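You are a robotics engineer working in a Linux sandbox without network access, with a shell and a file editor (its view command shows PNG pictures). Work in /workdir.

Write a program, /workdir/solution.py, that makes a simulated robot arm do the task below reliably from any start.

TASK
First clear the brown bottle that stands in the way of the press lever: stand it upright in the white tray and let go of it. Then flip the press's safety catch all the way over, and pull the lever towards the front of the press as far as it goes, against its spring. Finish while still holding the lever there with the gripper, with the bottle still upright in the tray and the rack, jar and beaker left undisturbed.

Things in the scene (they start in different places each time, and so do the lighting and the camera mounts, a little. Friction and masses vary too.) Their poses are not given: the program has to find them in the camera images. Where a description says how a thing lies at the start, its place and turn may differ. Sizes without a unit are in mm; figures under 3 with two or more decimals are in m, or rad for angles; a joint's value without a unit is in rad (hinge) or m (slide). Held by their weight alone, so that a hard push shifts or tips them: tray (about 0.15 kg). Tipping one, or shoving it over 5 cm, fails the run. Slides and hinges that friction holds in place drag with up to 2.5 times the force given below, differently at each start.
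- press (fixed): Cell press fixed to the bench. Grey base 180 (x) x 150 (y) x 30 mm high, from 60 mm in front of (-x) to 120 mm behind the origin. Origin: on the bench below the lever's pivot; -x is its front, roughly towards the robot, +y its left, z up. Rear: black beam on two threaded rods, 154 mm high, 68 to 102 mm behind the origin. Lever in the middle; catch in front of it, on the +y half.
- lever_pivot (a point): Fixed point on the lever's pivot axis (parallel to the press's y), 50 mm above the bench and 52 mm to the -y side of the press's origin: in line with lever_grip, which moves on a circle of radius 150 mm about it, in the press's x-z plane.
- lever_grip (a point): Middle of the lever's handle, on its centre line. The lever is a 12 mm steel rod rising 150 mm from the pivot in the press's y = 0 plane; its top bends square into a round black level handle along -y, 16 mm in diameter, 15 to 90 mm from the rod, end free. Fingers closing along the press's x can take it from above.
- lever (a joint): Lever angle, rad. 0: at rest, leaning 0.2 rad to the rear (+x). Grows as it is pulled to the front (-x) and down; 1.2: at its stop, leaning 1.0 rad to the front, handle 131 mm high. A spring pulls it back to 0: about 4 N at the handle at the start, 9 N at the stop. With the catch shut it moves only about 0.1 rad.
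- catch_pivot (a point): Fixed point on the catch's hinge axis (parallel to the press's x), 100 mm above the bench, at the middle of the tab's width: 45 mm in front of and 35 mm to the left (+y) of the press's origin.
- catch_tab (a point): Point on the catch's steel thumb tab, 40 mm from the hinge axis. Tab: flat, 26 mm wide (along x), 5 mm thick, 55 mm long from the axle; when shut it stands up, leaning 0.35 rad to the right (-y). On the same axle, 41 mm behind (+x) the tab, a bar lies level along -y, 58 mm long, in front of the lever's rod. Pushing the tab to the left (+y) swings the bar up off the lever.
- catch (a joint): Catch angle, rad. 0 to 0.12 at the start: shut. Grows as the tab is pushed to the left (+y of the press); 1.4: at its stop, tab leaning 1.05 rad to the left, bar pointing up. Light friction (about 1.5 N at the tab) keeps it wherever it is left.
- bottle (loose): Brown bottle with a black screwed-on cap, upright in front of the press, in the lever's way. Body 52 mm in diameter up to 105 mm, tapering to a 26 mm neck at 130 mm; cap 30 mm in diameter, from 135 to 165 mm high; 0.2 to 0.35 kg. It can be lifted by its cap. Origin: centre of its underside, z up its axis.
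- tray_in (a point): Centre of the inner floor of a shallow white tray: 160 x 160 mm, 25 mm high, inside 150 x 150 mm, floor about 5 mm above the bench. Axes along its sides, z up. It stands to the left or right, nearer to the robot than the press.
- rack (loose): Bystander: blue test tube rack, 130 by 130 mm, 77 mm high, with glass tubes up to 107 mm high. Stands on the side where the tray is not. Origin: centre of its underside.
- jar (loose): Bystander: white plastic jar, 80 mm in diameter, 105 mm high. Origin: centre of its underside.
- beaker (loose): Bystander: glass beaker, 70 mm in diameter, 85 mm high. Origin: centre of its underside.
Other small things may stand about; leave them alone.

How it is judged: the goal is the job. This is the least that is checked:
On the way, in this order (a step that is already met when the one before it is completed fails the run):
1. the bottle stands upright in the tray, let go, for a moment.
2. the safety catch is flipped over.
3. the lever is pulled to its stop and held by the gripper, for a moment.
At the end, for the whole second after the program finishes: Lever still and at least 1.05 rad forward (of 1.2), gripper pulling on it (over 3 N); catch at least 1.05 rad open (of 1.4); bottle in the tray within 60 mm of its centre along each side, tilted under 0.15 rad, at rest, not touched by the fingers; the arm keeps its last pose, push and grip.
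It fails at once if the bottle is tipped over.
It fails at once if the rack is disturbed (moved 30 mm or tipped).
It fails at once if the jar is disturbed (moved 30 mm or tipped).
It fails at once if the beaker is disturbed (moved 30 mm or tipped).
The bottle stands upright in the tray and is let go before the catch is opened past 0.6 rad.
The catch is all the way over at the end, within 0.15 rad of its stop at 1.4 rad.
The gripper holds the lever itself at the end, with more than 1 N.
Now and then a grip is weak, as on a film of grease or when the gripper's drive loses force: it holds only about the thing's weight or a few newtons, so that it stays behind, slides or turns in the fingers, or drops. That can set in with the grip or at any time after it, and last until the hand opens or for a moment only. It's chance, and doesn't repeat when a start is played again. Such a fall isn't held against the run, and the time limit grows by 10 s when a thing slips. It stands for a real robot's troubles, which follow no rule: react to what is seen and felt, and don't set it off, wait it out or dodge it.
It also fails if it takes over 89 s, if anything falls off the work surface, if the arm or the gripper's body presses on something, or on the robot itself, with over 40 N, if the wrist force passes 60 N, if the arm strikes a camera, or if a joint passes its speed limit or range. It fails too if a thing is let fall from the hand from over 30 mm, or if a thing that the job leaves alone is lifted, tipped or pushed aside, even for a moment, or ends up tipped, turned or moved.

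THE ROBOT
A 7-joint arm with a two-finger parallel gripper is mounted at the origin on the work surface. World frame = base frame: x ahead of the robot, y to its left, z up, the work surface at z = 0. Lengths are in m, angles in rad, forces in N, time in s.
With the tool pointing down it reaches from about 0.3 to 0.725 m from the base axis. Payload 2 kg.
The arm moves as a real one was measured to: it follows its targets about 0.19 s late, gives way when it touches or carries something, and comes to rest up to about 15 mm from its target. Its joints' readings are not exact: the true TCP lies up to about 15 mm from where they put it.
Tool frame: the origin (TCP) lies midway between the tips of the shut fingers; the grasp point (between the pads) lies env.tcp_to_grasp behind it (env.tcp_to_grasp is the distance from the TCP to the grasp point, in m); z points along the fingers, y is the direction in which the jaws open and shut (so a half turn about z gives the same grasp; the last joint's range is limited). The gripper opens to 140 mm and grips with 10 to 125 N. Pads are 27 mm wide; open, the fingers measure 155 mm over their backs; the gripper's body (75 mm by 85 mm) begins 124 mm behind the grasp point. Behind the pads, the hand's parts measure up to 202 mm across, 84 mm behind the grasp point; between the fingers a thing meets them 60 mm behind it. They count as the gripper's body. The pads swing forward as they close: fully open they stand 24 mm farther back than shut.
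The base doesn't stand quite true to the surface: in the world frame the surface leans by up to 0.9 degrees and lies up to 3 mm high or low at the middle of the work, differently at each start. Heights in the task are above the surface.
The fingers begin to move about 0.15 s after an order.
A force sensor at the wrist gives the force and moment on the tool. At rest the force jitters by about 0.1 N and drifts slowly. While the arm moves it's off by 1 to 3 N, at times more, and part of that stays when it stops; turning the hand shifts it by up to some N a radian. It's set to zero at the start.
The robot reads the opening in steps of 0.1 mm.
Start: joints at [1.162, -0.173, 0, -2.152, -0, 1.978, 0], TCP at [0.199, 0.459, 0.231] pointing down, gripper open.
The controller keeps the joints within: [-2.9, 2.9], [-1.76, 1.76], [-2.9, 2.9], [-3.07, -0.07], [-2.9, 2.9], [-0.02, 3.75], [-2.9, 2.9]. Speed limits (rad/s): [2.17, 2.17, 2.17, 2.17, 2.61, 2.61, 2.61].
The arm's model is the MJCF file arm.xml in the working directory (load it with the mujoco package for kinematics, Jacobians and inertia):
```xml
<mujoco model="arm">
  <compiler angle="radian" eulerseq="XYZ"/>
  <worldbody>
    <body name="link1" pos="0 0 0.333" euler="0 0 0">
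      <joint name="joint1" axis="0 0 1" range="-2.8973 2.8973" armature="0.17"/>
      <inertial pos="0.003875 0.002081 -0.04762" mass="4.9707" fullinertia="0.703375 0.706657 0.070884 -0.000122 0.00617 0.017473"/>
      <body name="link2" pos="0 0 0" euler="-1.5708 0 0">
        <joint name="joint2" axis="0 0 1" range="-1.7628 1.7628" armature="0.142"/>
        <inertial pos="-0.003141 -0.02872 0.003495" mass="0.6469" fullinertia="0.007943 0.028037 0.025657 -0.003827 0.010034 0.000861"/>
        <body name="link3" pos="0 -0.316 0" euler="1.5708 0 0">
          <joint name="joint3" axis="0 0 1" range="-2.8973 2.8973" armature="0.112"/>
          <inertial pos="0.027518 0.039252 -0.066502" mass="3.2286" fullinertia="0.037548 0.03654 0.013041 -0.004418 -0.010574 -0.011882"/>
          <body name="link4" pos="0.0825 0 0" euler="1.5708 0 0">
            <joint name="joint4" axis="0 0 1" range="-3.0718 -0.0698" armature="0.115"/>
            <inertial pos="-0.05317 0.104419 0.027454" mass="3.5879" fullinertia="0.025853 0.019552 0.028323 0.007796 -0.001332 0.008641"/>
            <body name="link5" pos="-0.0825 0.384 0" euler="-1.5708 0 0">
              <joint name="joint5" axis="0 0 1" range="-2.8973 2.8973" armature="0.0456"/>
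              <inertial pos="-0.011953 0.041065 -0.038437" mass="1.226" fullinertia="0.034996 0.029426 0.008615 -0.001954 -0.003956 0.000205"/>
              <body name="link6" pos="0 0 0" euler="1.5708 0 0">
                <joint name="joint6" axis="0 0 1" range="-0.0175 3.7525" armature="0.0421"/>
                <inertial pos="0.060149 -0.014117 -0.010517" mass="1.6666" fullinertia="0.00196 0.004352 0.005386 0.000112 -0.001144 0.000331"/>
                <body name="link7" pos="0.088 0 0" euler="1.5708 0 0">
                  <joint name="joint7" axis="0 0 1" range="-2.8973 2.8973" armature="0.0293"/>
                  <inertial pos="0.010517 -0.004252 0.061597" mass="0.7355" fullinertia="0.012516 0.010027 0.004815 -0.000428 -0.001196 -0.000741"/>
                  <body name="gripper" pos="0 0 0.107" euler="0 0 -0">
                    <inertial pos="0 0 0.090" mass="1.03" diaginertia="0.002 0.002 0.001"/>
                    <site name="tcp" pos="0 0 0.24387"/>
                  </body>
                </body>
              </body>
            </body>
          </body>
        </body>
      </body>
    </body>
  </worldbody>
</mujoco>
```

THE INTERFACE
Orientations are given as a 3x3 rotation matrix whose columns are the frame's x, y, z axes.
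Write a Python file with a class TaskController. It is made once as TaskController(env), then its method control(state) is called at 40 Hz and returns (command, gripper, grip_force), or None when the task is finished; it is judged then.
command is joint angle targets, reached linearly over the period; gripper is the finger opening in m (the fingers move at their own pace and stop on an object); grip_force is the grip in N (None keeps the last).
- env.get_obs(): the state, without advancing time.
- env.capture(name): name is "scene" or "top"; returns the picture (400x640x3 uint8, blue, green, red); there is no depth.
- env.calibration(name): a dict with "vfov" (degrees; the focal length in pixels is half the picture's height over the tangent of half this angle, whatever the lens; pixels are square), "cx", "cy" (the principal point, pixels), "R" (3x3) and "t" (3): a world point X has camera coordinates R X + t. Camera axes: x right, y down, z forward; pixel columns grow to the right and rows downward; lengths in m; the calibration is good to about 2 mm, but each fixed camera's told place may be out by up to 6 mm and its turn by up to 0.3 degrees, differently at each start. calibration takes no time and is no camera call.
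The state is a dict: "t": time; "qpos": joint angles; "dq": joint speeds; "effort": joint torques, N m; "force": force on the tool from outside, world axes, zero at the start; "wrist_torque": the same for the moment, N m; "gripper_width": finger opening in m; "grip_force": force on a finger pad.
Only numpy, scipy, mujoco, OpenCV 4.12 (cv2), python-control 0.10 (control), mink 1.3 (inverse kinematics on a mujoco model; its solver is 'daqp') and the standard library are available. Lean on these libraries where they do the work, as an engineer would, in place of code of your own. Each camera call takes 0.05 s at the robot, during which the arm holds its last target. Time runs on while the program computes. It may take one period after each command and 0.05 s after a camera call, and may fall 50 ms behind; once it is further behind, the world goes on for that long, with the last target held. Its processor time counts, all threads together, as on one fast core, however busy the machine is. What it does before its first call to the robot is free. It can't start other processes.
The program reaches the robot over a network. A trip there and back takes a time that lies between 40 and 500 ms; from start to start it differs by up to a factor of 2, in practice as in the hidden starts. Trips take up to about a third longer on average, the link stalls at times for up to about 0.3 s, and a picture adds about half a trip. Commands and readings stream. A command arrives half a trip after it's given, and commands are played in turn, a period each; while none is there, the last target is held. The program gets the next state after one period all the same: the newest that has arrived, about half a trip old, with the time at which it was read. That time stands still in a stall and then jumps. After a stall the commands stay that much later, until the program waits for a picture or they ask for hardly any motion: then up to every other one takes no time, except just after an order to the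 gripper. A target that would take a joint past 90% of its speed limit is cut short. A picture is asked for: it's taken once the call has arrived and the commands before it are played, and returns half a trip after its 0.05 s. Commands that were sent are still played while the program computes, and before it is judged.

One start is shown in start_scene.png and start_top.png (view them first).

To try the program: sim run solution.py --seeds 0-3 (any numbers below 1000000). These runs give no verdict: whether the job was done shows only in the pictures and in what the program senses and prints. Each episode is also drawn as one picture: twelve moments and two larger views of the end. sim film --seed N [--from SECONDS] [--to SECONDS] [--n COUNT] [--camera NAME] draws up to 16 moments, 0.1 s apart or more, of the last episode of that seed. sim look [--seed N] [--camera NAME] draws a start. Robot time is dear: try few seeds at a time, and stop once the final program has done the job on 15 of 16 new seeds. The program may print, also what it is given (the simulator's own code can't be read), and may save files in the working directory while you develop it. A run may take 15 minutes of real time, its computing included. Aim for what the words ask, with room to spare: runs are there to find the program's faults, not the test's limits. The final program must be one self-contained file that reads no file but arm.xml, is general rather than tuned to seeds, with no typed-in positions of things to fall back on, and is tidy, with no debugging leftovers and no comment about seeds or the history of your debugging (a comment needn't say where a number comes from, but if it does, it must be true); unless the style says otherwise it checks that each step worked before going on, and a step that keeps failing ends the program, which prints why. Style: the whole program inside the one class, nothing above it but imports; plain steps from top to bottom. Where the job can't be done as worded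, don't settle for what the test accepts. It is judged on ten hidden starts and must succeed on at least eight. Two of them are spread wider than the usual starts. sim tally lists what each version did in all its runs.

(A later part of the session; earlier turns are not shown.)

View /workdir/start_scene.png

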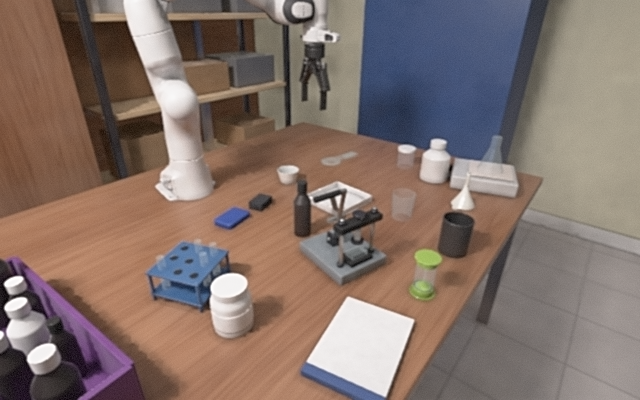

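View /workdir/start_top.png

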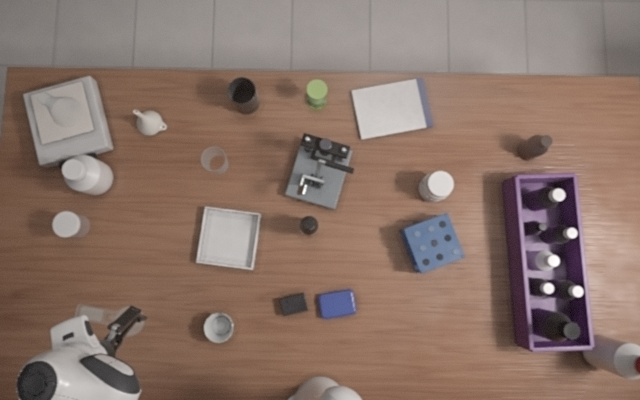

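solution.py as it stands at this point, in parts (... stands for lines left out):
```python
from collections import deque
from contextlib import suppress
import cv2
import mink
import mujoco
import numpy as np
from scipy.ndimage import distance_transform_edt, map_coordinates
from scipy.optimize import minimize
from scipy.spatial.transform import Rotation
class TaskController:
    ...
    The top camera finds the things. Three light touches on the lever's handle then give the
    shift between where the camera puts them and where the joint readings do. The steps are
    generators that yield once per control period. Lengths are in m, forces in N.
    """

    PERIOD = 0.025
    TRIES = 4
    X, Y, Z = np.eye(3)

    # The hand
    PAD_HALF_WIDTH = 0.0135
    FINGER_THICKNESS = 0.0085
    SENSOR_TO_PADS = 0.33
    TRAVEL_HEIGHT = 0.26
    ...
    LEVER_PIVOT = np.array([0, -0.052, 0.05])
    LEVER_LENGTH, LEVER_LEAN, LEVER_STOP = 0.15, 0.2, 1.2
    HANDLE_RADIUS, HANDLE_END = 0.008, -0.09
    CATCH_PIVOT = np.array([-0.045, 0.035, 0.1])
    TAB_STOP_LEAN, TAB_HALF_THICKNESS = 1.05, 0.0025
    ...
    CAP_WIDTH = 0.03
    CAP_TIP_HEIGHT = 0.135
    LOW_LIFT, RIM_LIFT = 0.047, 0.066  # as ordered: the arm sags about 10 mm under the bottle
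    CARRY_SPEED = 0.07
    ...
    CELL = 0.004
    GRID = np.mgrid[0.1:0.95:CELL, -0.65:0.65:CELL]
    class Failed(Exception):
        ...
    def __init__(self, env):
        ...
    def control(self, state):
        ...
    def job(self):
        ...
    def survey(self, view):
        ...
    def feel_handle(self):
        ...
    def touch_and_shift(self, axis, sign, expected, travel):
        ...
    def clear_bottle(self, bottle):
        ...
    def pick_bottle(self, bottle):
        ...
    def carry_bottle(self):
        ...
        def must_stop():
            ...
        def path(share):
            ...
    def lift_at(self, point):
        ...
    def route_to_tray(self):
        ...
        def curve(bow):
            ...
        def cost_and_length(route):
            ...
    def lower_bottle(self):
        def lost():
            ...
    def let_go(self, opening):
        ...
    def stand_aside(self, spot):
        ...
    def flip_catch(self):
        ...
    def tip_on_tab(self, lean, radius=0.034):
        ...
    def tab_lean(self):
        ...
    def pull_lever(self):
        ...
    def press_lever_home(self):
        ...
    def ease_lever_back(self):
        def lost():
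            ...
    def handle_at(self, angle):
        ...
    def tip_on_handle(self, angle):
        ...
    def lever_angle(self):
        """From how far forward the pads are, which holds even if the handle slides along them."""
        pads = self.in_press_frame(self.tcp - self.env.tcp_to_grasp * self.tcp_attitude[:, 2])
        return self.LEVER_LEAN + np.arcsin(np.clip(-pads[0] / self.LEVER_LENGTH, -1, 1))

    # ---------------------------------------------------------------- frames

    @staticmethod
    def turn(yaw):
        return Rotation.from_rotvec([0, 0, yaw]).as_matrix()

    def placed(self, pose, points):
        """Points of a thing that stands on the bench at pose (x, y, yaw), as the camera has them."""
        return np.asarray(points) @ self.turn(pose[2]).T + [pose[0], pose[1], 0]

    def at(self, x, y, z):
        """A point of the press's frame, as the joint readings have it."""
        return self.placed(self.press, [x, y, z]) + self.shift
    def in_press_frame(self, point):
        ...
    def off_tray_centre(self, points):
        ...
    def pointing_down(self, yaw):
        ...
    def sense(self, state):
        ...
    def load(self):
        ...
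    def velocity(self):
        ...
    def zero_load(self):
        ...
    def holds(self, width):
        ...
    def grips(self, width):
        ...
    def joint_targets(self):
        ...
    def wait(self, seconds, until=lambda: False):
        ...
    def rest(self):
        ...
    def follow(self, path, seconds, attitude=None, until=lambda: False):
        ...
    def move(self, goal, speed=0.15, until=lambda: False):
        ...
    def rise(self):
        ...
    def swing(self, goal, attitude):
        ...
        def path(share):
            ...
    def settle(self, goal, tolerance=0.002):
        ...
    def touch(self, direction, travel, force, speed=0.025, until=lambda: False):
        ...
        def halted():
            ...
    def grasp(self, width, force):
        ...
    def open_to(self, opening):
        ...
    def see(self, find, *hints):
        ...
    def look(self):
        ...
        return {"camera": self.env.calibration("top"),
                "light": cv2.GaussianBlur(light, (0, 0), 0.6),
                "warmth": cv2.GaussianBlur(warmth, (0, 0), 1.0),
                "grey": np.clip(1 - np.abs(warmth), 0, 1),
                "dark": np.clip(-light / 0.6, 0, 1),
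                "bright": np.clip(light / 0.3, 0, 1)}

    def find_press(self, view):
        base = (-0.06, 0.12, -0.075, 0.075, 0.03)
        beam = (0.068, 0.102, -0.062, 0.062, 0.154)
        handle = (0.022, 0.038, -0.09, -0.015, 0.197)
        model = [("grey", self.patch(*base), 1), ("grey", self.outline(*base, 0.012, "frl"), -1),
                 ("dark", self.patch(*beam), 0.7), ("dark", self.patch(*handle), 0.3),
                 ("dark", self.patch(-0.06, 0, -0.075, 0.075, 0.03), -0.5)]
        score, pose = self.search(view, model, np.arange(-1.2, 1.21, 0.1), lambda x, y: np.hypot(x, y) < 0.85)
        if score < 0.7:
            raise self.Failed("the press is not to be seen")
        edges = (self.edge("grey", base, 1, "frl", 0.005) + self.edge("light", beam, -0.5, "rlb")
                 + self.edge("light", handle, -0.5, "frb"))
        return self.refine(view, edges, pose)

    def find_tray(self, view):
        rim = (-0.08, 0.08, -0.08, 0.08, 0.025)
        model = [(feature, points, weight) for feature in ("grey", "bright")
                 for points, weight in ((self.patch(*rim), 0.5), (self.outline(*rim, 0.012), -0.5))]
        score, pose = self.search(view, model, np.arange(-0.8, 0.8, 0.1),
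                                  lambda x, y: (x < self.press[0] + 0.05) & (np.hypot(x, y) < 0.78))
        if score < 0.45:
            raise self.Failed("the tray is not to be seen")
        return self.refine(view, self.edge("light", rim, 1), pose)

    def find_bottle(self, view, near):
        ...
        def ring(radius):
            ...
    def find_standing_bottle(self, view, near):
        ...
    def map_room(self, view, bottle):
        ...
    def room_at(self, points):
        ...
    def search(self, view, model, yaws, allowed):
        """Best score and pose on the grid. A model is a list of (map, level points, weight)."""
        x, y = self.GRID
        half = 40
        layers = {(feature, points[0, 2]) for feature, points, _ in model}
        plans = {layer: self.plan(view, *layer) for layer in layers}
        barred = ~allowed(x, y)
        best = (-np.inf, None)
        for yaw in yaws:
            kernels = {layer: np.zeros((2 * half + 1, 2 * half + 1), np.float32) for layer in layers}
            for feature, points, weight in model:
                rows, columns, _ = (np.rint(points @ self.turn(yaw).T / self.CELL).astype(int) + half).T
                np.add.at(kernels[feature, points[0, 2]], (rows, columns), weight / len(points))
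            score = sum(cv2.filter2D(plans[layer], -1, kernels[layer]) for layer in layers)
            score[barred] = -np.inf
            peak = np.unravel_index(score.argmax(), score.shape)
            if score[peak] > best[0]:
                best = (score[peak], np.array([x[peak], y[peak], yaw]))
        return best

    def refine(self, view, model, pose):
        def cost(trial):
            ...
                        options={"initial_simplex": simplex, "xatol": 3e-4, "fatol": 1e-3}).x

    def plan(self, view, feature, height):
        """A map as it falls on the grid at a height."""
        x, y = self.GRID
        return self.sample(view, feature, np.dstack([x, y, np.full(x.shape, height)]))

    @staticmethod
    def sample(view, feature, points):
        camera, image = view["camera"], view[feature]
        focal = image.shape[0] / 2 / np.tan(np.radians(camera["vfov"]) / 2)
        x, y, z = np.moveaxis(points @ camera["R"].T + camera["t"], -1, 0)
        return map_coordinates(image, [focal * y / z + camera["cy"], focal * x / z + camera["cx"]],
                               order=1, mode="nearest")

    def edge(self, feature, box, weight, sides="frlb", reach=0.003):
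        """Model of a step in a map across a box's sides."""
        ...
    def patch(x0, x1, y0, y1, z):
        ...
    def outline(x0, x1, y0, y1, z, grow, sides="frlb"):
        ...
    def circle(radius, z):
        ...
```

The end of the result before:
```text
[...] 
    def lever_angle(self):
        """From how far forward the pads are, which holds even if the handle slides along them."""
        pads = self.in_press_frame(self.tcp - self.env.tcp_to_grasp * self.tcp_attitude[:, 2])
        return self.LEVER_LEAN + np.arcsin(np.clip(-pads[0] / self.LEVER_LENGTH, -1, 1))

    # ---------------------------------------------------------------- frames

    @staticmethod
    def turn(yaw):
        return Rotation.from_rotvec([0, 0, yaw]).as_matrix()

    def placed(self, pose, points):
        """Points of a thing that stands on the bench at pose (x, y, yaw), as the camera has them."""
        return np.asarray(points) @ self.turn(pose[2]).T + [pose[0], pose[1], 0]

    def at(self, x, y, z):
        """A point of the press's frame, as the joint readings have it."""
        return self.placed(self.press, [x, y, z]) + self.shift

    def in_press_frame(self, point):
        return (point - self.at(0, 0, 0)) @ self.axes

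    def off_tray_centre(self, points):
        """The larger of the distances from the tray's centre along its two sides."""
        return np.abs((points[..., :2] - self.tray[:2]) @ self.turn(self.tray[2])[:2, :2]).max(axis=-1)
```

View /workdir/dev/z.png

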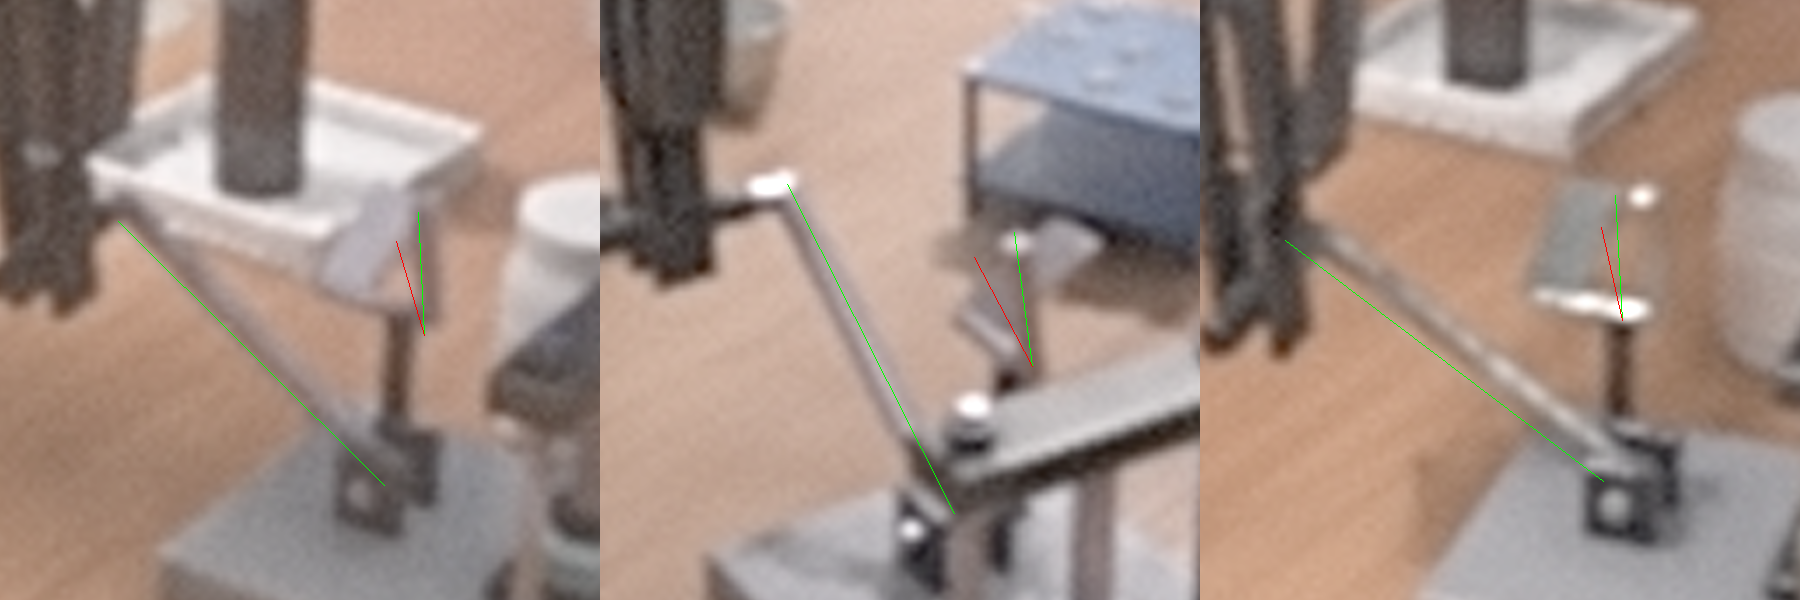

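```bash
cd /workdir; sed -i 's/X, Y, Z = np.eye(3)/Y, Z = np.eye(3)[1:]/' solution.py; mkdir -p looks; for s in $(seq 200 247); do f=$(sim look --seed $s --camera top | awk '{print $2}'); mv $f looks/$s.png; done
python - <<'E'
import pickle,cv2,numpy as np,sys,glob
sys.path.insert(0,'.'); import solution
cal=pickle.load(open('data/s14.pkl','rb'))['top_cal']
class Env:
    tcp_to_grasp=.0188
    def capture(s,n): return s.im
    def calibration(s,n): return cal
    def get_obs(s): return dict(t=0,qpos=np.array([1.162,-.173,0,-2.152,0,1.978,0]),wrist_torque=np.zeros(3),force=np.zeros(3),gripper_width=.14)
class C(solution.TaskController):
    def search(s,*a):
        o=super().search(*a); s.sc.append(o[0]); return o
v=C(Env()); T=[];S=[]
for f in sorted(glob.glob('looks/*')):
    v.env.im=im=cv2.imread(f); v.sc=[]; b=v.survey(v.look()); v.target=b; r,l=v.route_to_tray()
    S.append([*v.sc,*v.press,*v.tray[:2],*v.in_press_frame(b)[:2],v.room_at(r(np.linspace(0,1,40)[:,None])).min()])
    fo=200/np.tan(np.radians(cal['vfov'])/2)
    for P in (v.placed(v.press,v.outline(-.06,.12,-.075,.075,.03,0)),v.placed(v.tray,v.outline(-.08,.08,-.08,.08,.025,0)),b+v.circle(.03,.105),r(np.linspace(0,1,40)[:,None])):
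        q=P@cal['R'].T+cal['t']
        for u in np.rint(fo*q[:,:2]/q[:,2:]+[cal['cx'],cal['cy']]).astype(int): im[u[1],u[0]]=(0,255,0)
    T.append(im[100:310,170:490])
np.set_printoptions(suppress=True); S=np.array(S); print(S.min(0).round(3));print(S.max(0).round(3))
cv2.imwrite('dev/z.png',np.vstack([np.hstack(T[i*6:i*6+6]) for i in range(8)]))
for press in ([.72,.12,.5],[.72,-.12,.7],[.74,0,0],[.48,0,0],[.5,.15,-.8],[.5,-.15,.8]):
    v=C(Env()); v.press=np.array(press); v.axes=v.turn(press[2]); out=[]; mx=0
    def go(g):
        global mx
        for _ in g:
            q=v.commanded.q.copy(); mx=max(mx,np.abs(v.joint_targets()-q).max()*40)
        P=v.commanded.get_transform_frame_to_world('tcp','site'); out.append((round(1000*np.linalg.norm(P.translation()-v.target),1).item(),round(np.arccos(-P.rotation().as_matrix()[2,2]),2).item(),round(v.commanded.q[3],2).item()))
    go(v.swing(v.at(-.02,-.052,.26),v.pointing_down(0))); go(v.move(v.at(.03,-.052,.233))); go(v.move(v.at(.03,-.14,.223)))
    go(v.swing(v.at(.03,-.052,.26),v.pointing_down(np.copysign(np.pi/2,np.arctan2(press[1],press[0])-press[2])))); go(v.move(v.at(-.18,-.052,.085)))
    print(press,out,round(mx,2))
E
```

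View /workdir/dev/z.png

```text
Traceback (most recent call last):
  File "<stdin>", line 14, in <module>
  File "/workdir/solution.py", line 98, in survey
    self.tray = self.find_tray(view)
                ~~~~~~~~~~~~~~^^^^^^
  File "/workdir/solution.py", line 510, in find_tray
    raise self.Failed("the tray is not to be seen")
solution.TaskController.Failed: the tray is not to be seen
```

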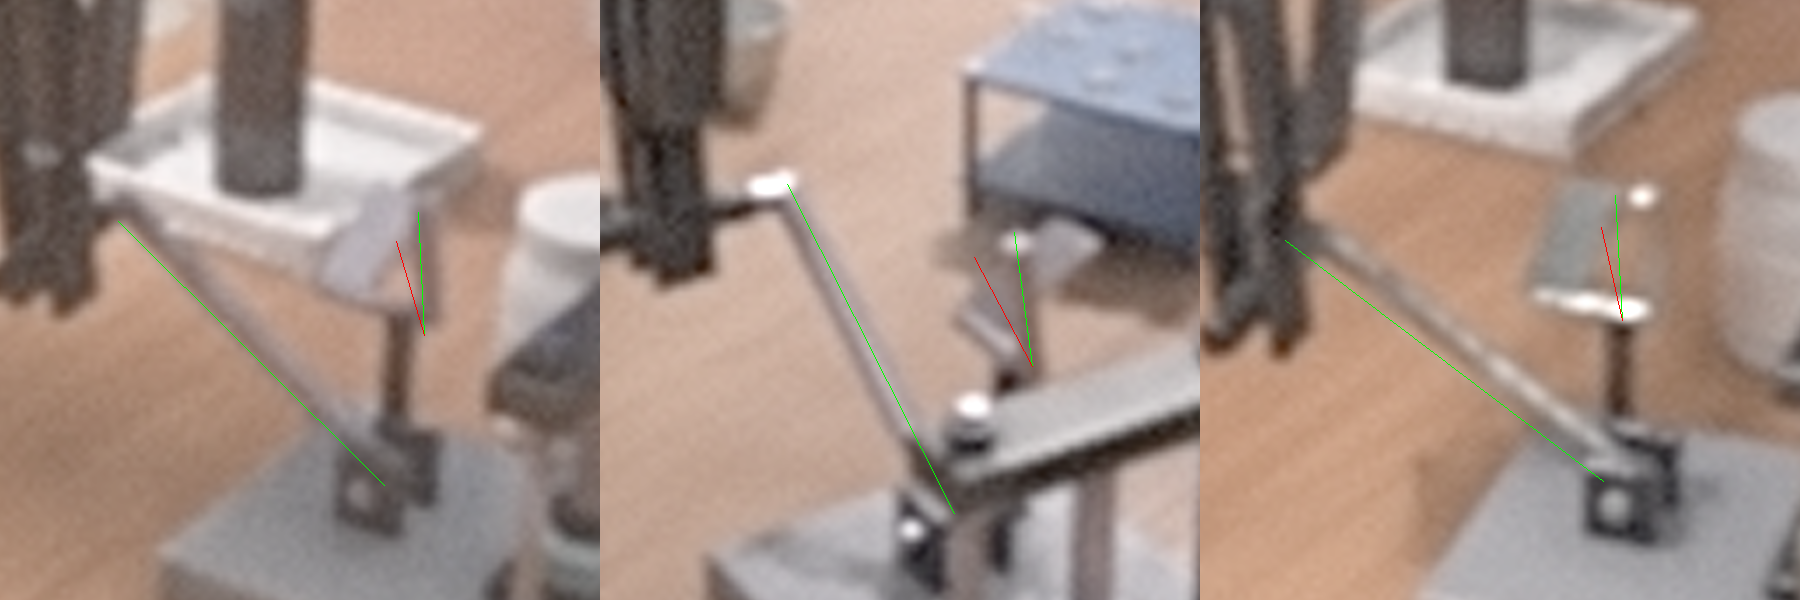

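```bash
cd /workdir; cat > dev/tv3.py <<'E'
import pickle,cv2,numpy as np,sys,glob
sys.path.insert(0,'.'); import solution
cal=pickle.load(open('data/s14.pkl','rb'))['top_cal']
class Env:
    tcp_to_grasp=.0188
    def capture(s,n): return s.im
    def calibration(s,n): return cal
    def get_obs(s): return dict(t=0,qpos=np.array([1.162,-.173,0,-2.152,0,1.978,0]),wrist_torque=np.zeros(3),force=np.zeros(3),gripper_width=.14)
class C(solution.TaskController):
    def search(s,*a):
        o=super().search(*a); s.sc.append(o[0]); return o
if __name__=='__main__':
  v=C(Env()); T=[];S=[];bad=[]
  for f in sorted(glob.glob('looks/*')):
    v.env.im=im=cv2.imread(f); v.sc=[]
    try: b=v.survey(v.look())
    except v.Failed as e: print(f,e,v.sc,v.press); bad.append(im); continue
    v.target=b; r,l=v.route_to_tray()
    S.append([*v.sc,*v.press,*v.tray[:2],*v.in_press_frame(b)[:2],v.room_at(r(np.linspace(0,1,40)[:,None])).min()])
    if v.sc[0]<1.15 or v.sc[1]<.7 or v.sc[2]<.26: print(f,np.round(S[-1],2))
    fo=200/np.tan(np.radians(cal['vfov'])/2)
    for P in (v.placed(v.press,v.outline(-.06,.12,-.075,.075,.03,0)),v.placed(v.tray,v.outline(-.08,.08,-.08,.08,.025,0)),b+v.circle(.03,.105),r(np.linspace(0,1,40)[:,None])):
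        q=P@cal['R'].T+cal['t']
        for u in np.rint(fo*q[:,:2]/q[:,2:]+[cal['cx'],cal['cy']]).astype(int): im[u[1],u[0]]=(0,255,0)
    T.append(im[100:310,150:490])
  np.set_printoptions(suppress=True); S=np.array(S); print(S.min(0).round(3));print(S.max(0).round(3))
  T=(T+[T[0]*0]*48)[:48]
  cv2.imwrite('dev/z.png',np.vstack([np.hstack(T[i*6:i*6+6]) for i in range(8)]))
  if bad: cv2.imwrite('dev/z2.png',np.hstack(bad[:3]))
E
python dev/tv3.py
```

View /workdir/dev/z2.png

View /workdir/dev/z.png

```text
looks/206.png the tray is not to be seen [np.float32(1.4350381), np.float32(0.26346052)] [ 0.16381097 -0.65159034  0.09836091]
looks/209.png the tray is not to be seen [np.float32(1.3067737), np.float32(0.39560634)] [ 0.21585692 -0.6177291  -0.2190257 ]
looks/210.png [ 1.14  0.82  0.41  0.54 -0.07 -0.06  0.59 -0.39 -0.13 -0.03  0.06]
looks/212.png the tray is not to be seen [np.float32(1.4519684), np.float32(0.2600373)] [ 0.20516252 -0.65051219 -0.01673274]
looks/213.png the tray is not to be seen [np.float32(1.0881509), np.float32(0.27773452)] [ 0.18096415 -0.49538283 -1.44274408]
looks/219.png the tray is not to be seen [np.float32(1.2291002), np.float32(0.3167194)] [ 0.17372791 -0.65621514  0.10097313]
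looks/221.png [ 1.43  0.66  0.38  0.56  0.08  0.02  0.44  0.35 -0.12 -0.02  0.06]
looks/222.png the tray is not to be seen [np.float32(1.3254744), np.float32(0.4089796)] [ 0.1843586  -0.64516006  0.03006074]
looks/224.png [ 1.29  0.88  0.25  0.5  -0.12 -0.03  0.37 -0.34 -0.12 -0.03  0.06]
looks/227.png the bottle is not to be seen [np.float32(1.1421647), np.float32(0.45451844), np.float32(0.020214643)] [ 0.22549231 -0.65423359  0.07614378]
looks/229.png [ 1.4   0.81  0.26  0.6   0.03  0.25  0.41  0.26 -0.12 -0.04  0.05]
looks/231.png the bottle is not to be seen [np.float32(1.257807), np.float32(0.5036643), np.float32(0.0025787917)] [ 0.19230992 -0.6518987  -0.00597719]
looks/232.png [ 1.5   0.68  0.55  0.57  0.03 -0.13  0.52 -0.34 -0.12 -0.04  0.06]
looks/245.png [ 1.12  0.85  0.29  0.62  0.09 -0.23  0.38 -0.2  -0.12 -0.03  0.05]
[ 1.121  0.661  0.247  0.501 -0.154 -0.433  0.294 -0.415 -0.129 -0.054
  0.029]
[ 1.598  0.949  0.598  0.673  0.166  0.652  0.588  0.433 -0.09  -0.012
  0.062]
```

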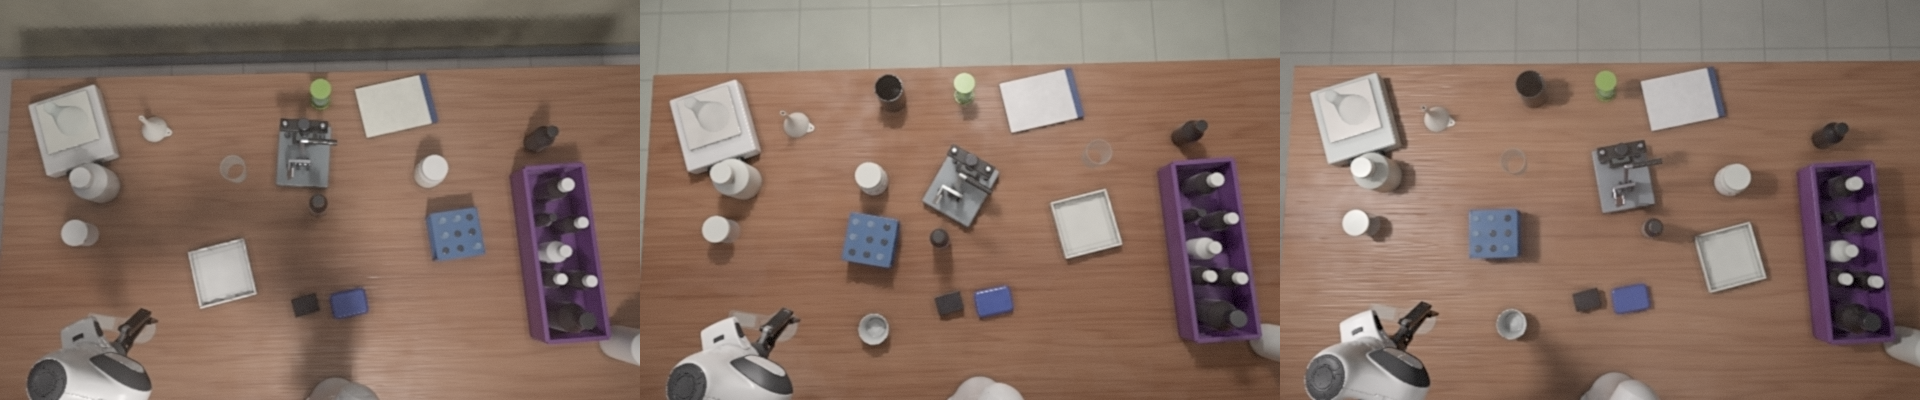

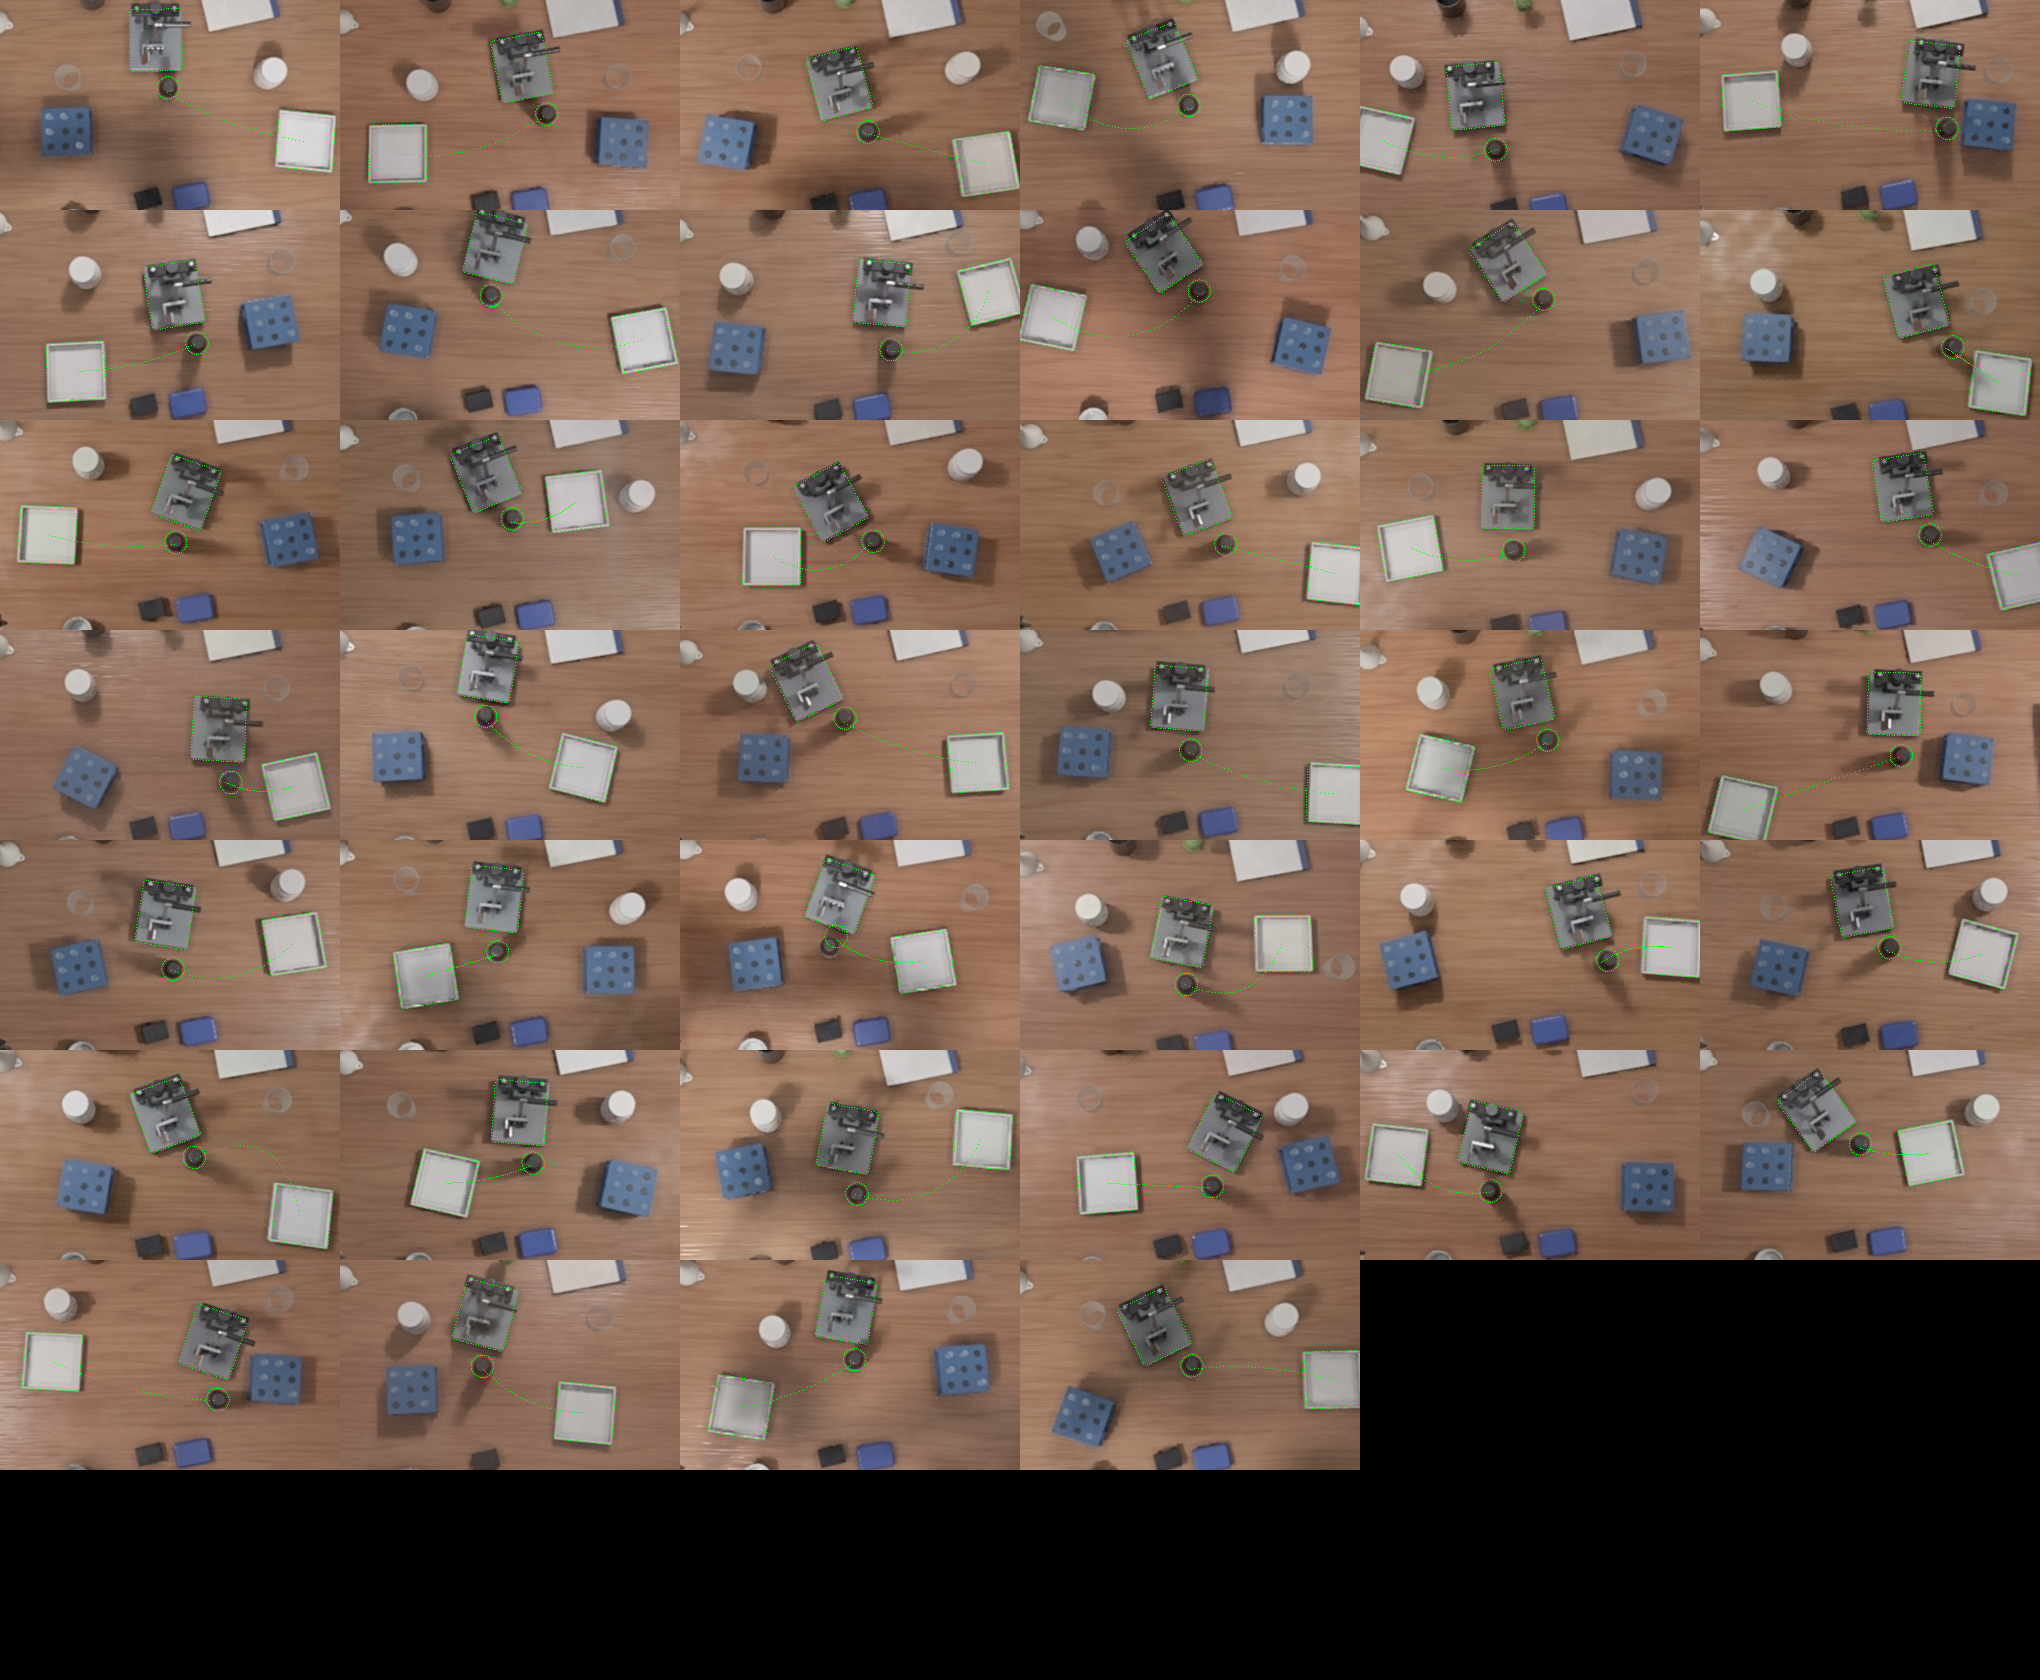

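```bash
cd /workdir; python - <<'E'
exec(open('dev/ed.py').read())
rep('''np.arange(-1.2, 1.21, 0.1), lambda x, y: np.hypot(x, y) < 0.85)''','''np.arange(-1.2, 1.21, 0.1),
                                  lambda x, y: self.in_reach(x, y) & (np.abs(y) < 0.7 * x))''')
rep('''(x < self.press[0] + 0.05) & (np.hypot(x, y) < 0.78))''','''self.in_reach(x, y) & (x < self.press[0] + 0.1))''')
rep('''    def find_press''','''    @staticmethod
    def in_reach(x, y):
        return (np.hypot(x, y) > 0.27) & (np.hypot(x, y) < 0.8)

    def find_press''')
rep('cv2.filter2D(plans[layer], -1, kernels[layer]) for layer in layers)','''cv2.filter2D(plans[layer], -1, kernels[layer], borderType=cv2.BORDER_REPLICATE)
                        for layer in layers)''')
save()
E
for s in $(seq 248 319); do f=$(sim look --seed $s --camera top | awk '{print $2}'); mv $f looks/$s.png; done
cat > dev/tb.py <<'E'
import sys; sys.path.insert(0,'dev')
from tv3 import *
v=C(Env()); T=[];S=[]
fo=200/np.tan(np.radians(cal['vfov'])/2)
pr=lambda P:(lambda q:fo*q[...,:2]/q[...,2:]+[cal['cx'],cal['cy']])(P@cal['R'].T+cal['t'])
for f in sorted(glob.glob('looks/*')):
    v.env.im=im=cv2.imread(f); v.sc=[]
    try: b=v.survey(v.look())
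    except v.Failed as e: print(f,e,v.sc,v.press); continue
    S.append([*v.sc[:3],*v.press,*v.tray[:2],*v.in_press_frame(b)[:2]]); K=4
    u=pr(b+[0,0,.105]).astype(int); c=cv2.resize(np.clip(im[u[1]-19:u[1]+20,u[0]-19:u[0]+20]*1.5,0,255).astype('uint8'),None,fx=K,fy=K,interpolation=cv2.INTER_CUBIC)
    for q in ((pr(b+v.circle(.026,.105))-u+19.5)*K-.5).round().astype(int): c[q[1],q[0]]=(0,255,0)
    cv2.putText(c,f[6:9]+' %.2f'%v.sc[2],(2,12),0,.45,(255,255,255)); T.append(c)
np.set_printoptions(suppress=True); S=np.array(S); print(S.min(0).round(3));print(S.max(0).round(3))
T=(T+[T[0]*0]*120)[:120]
cv2.imwrite('dev/z.png',np.vstack([np.hstack(T[i*12:i*12+12]) for i in range(10)]))
E
python dev/tb.py
```

View /workdir/dev/z.png

```text
[ 1.014  0.661  0.214  0.472 -0.154 -0.669  0.289 -0.415 -0.13  -0.054]
[ 1.623  0.949  0.615  0.694  0.166  0.842  0.588  0.433 -0.081  0.005]
```

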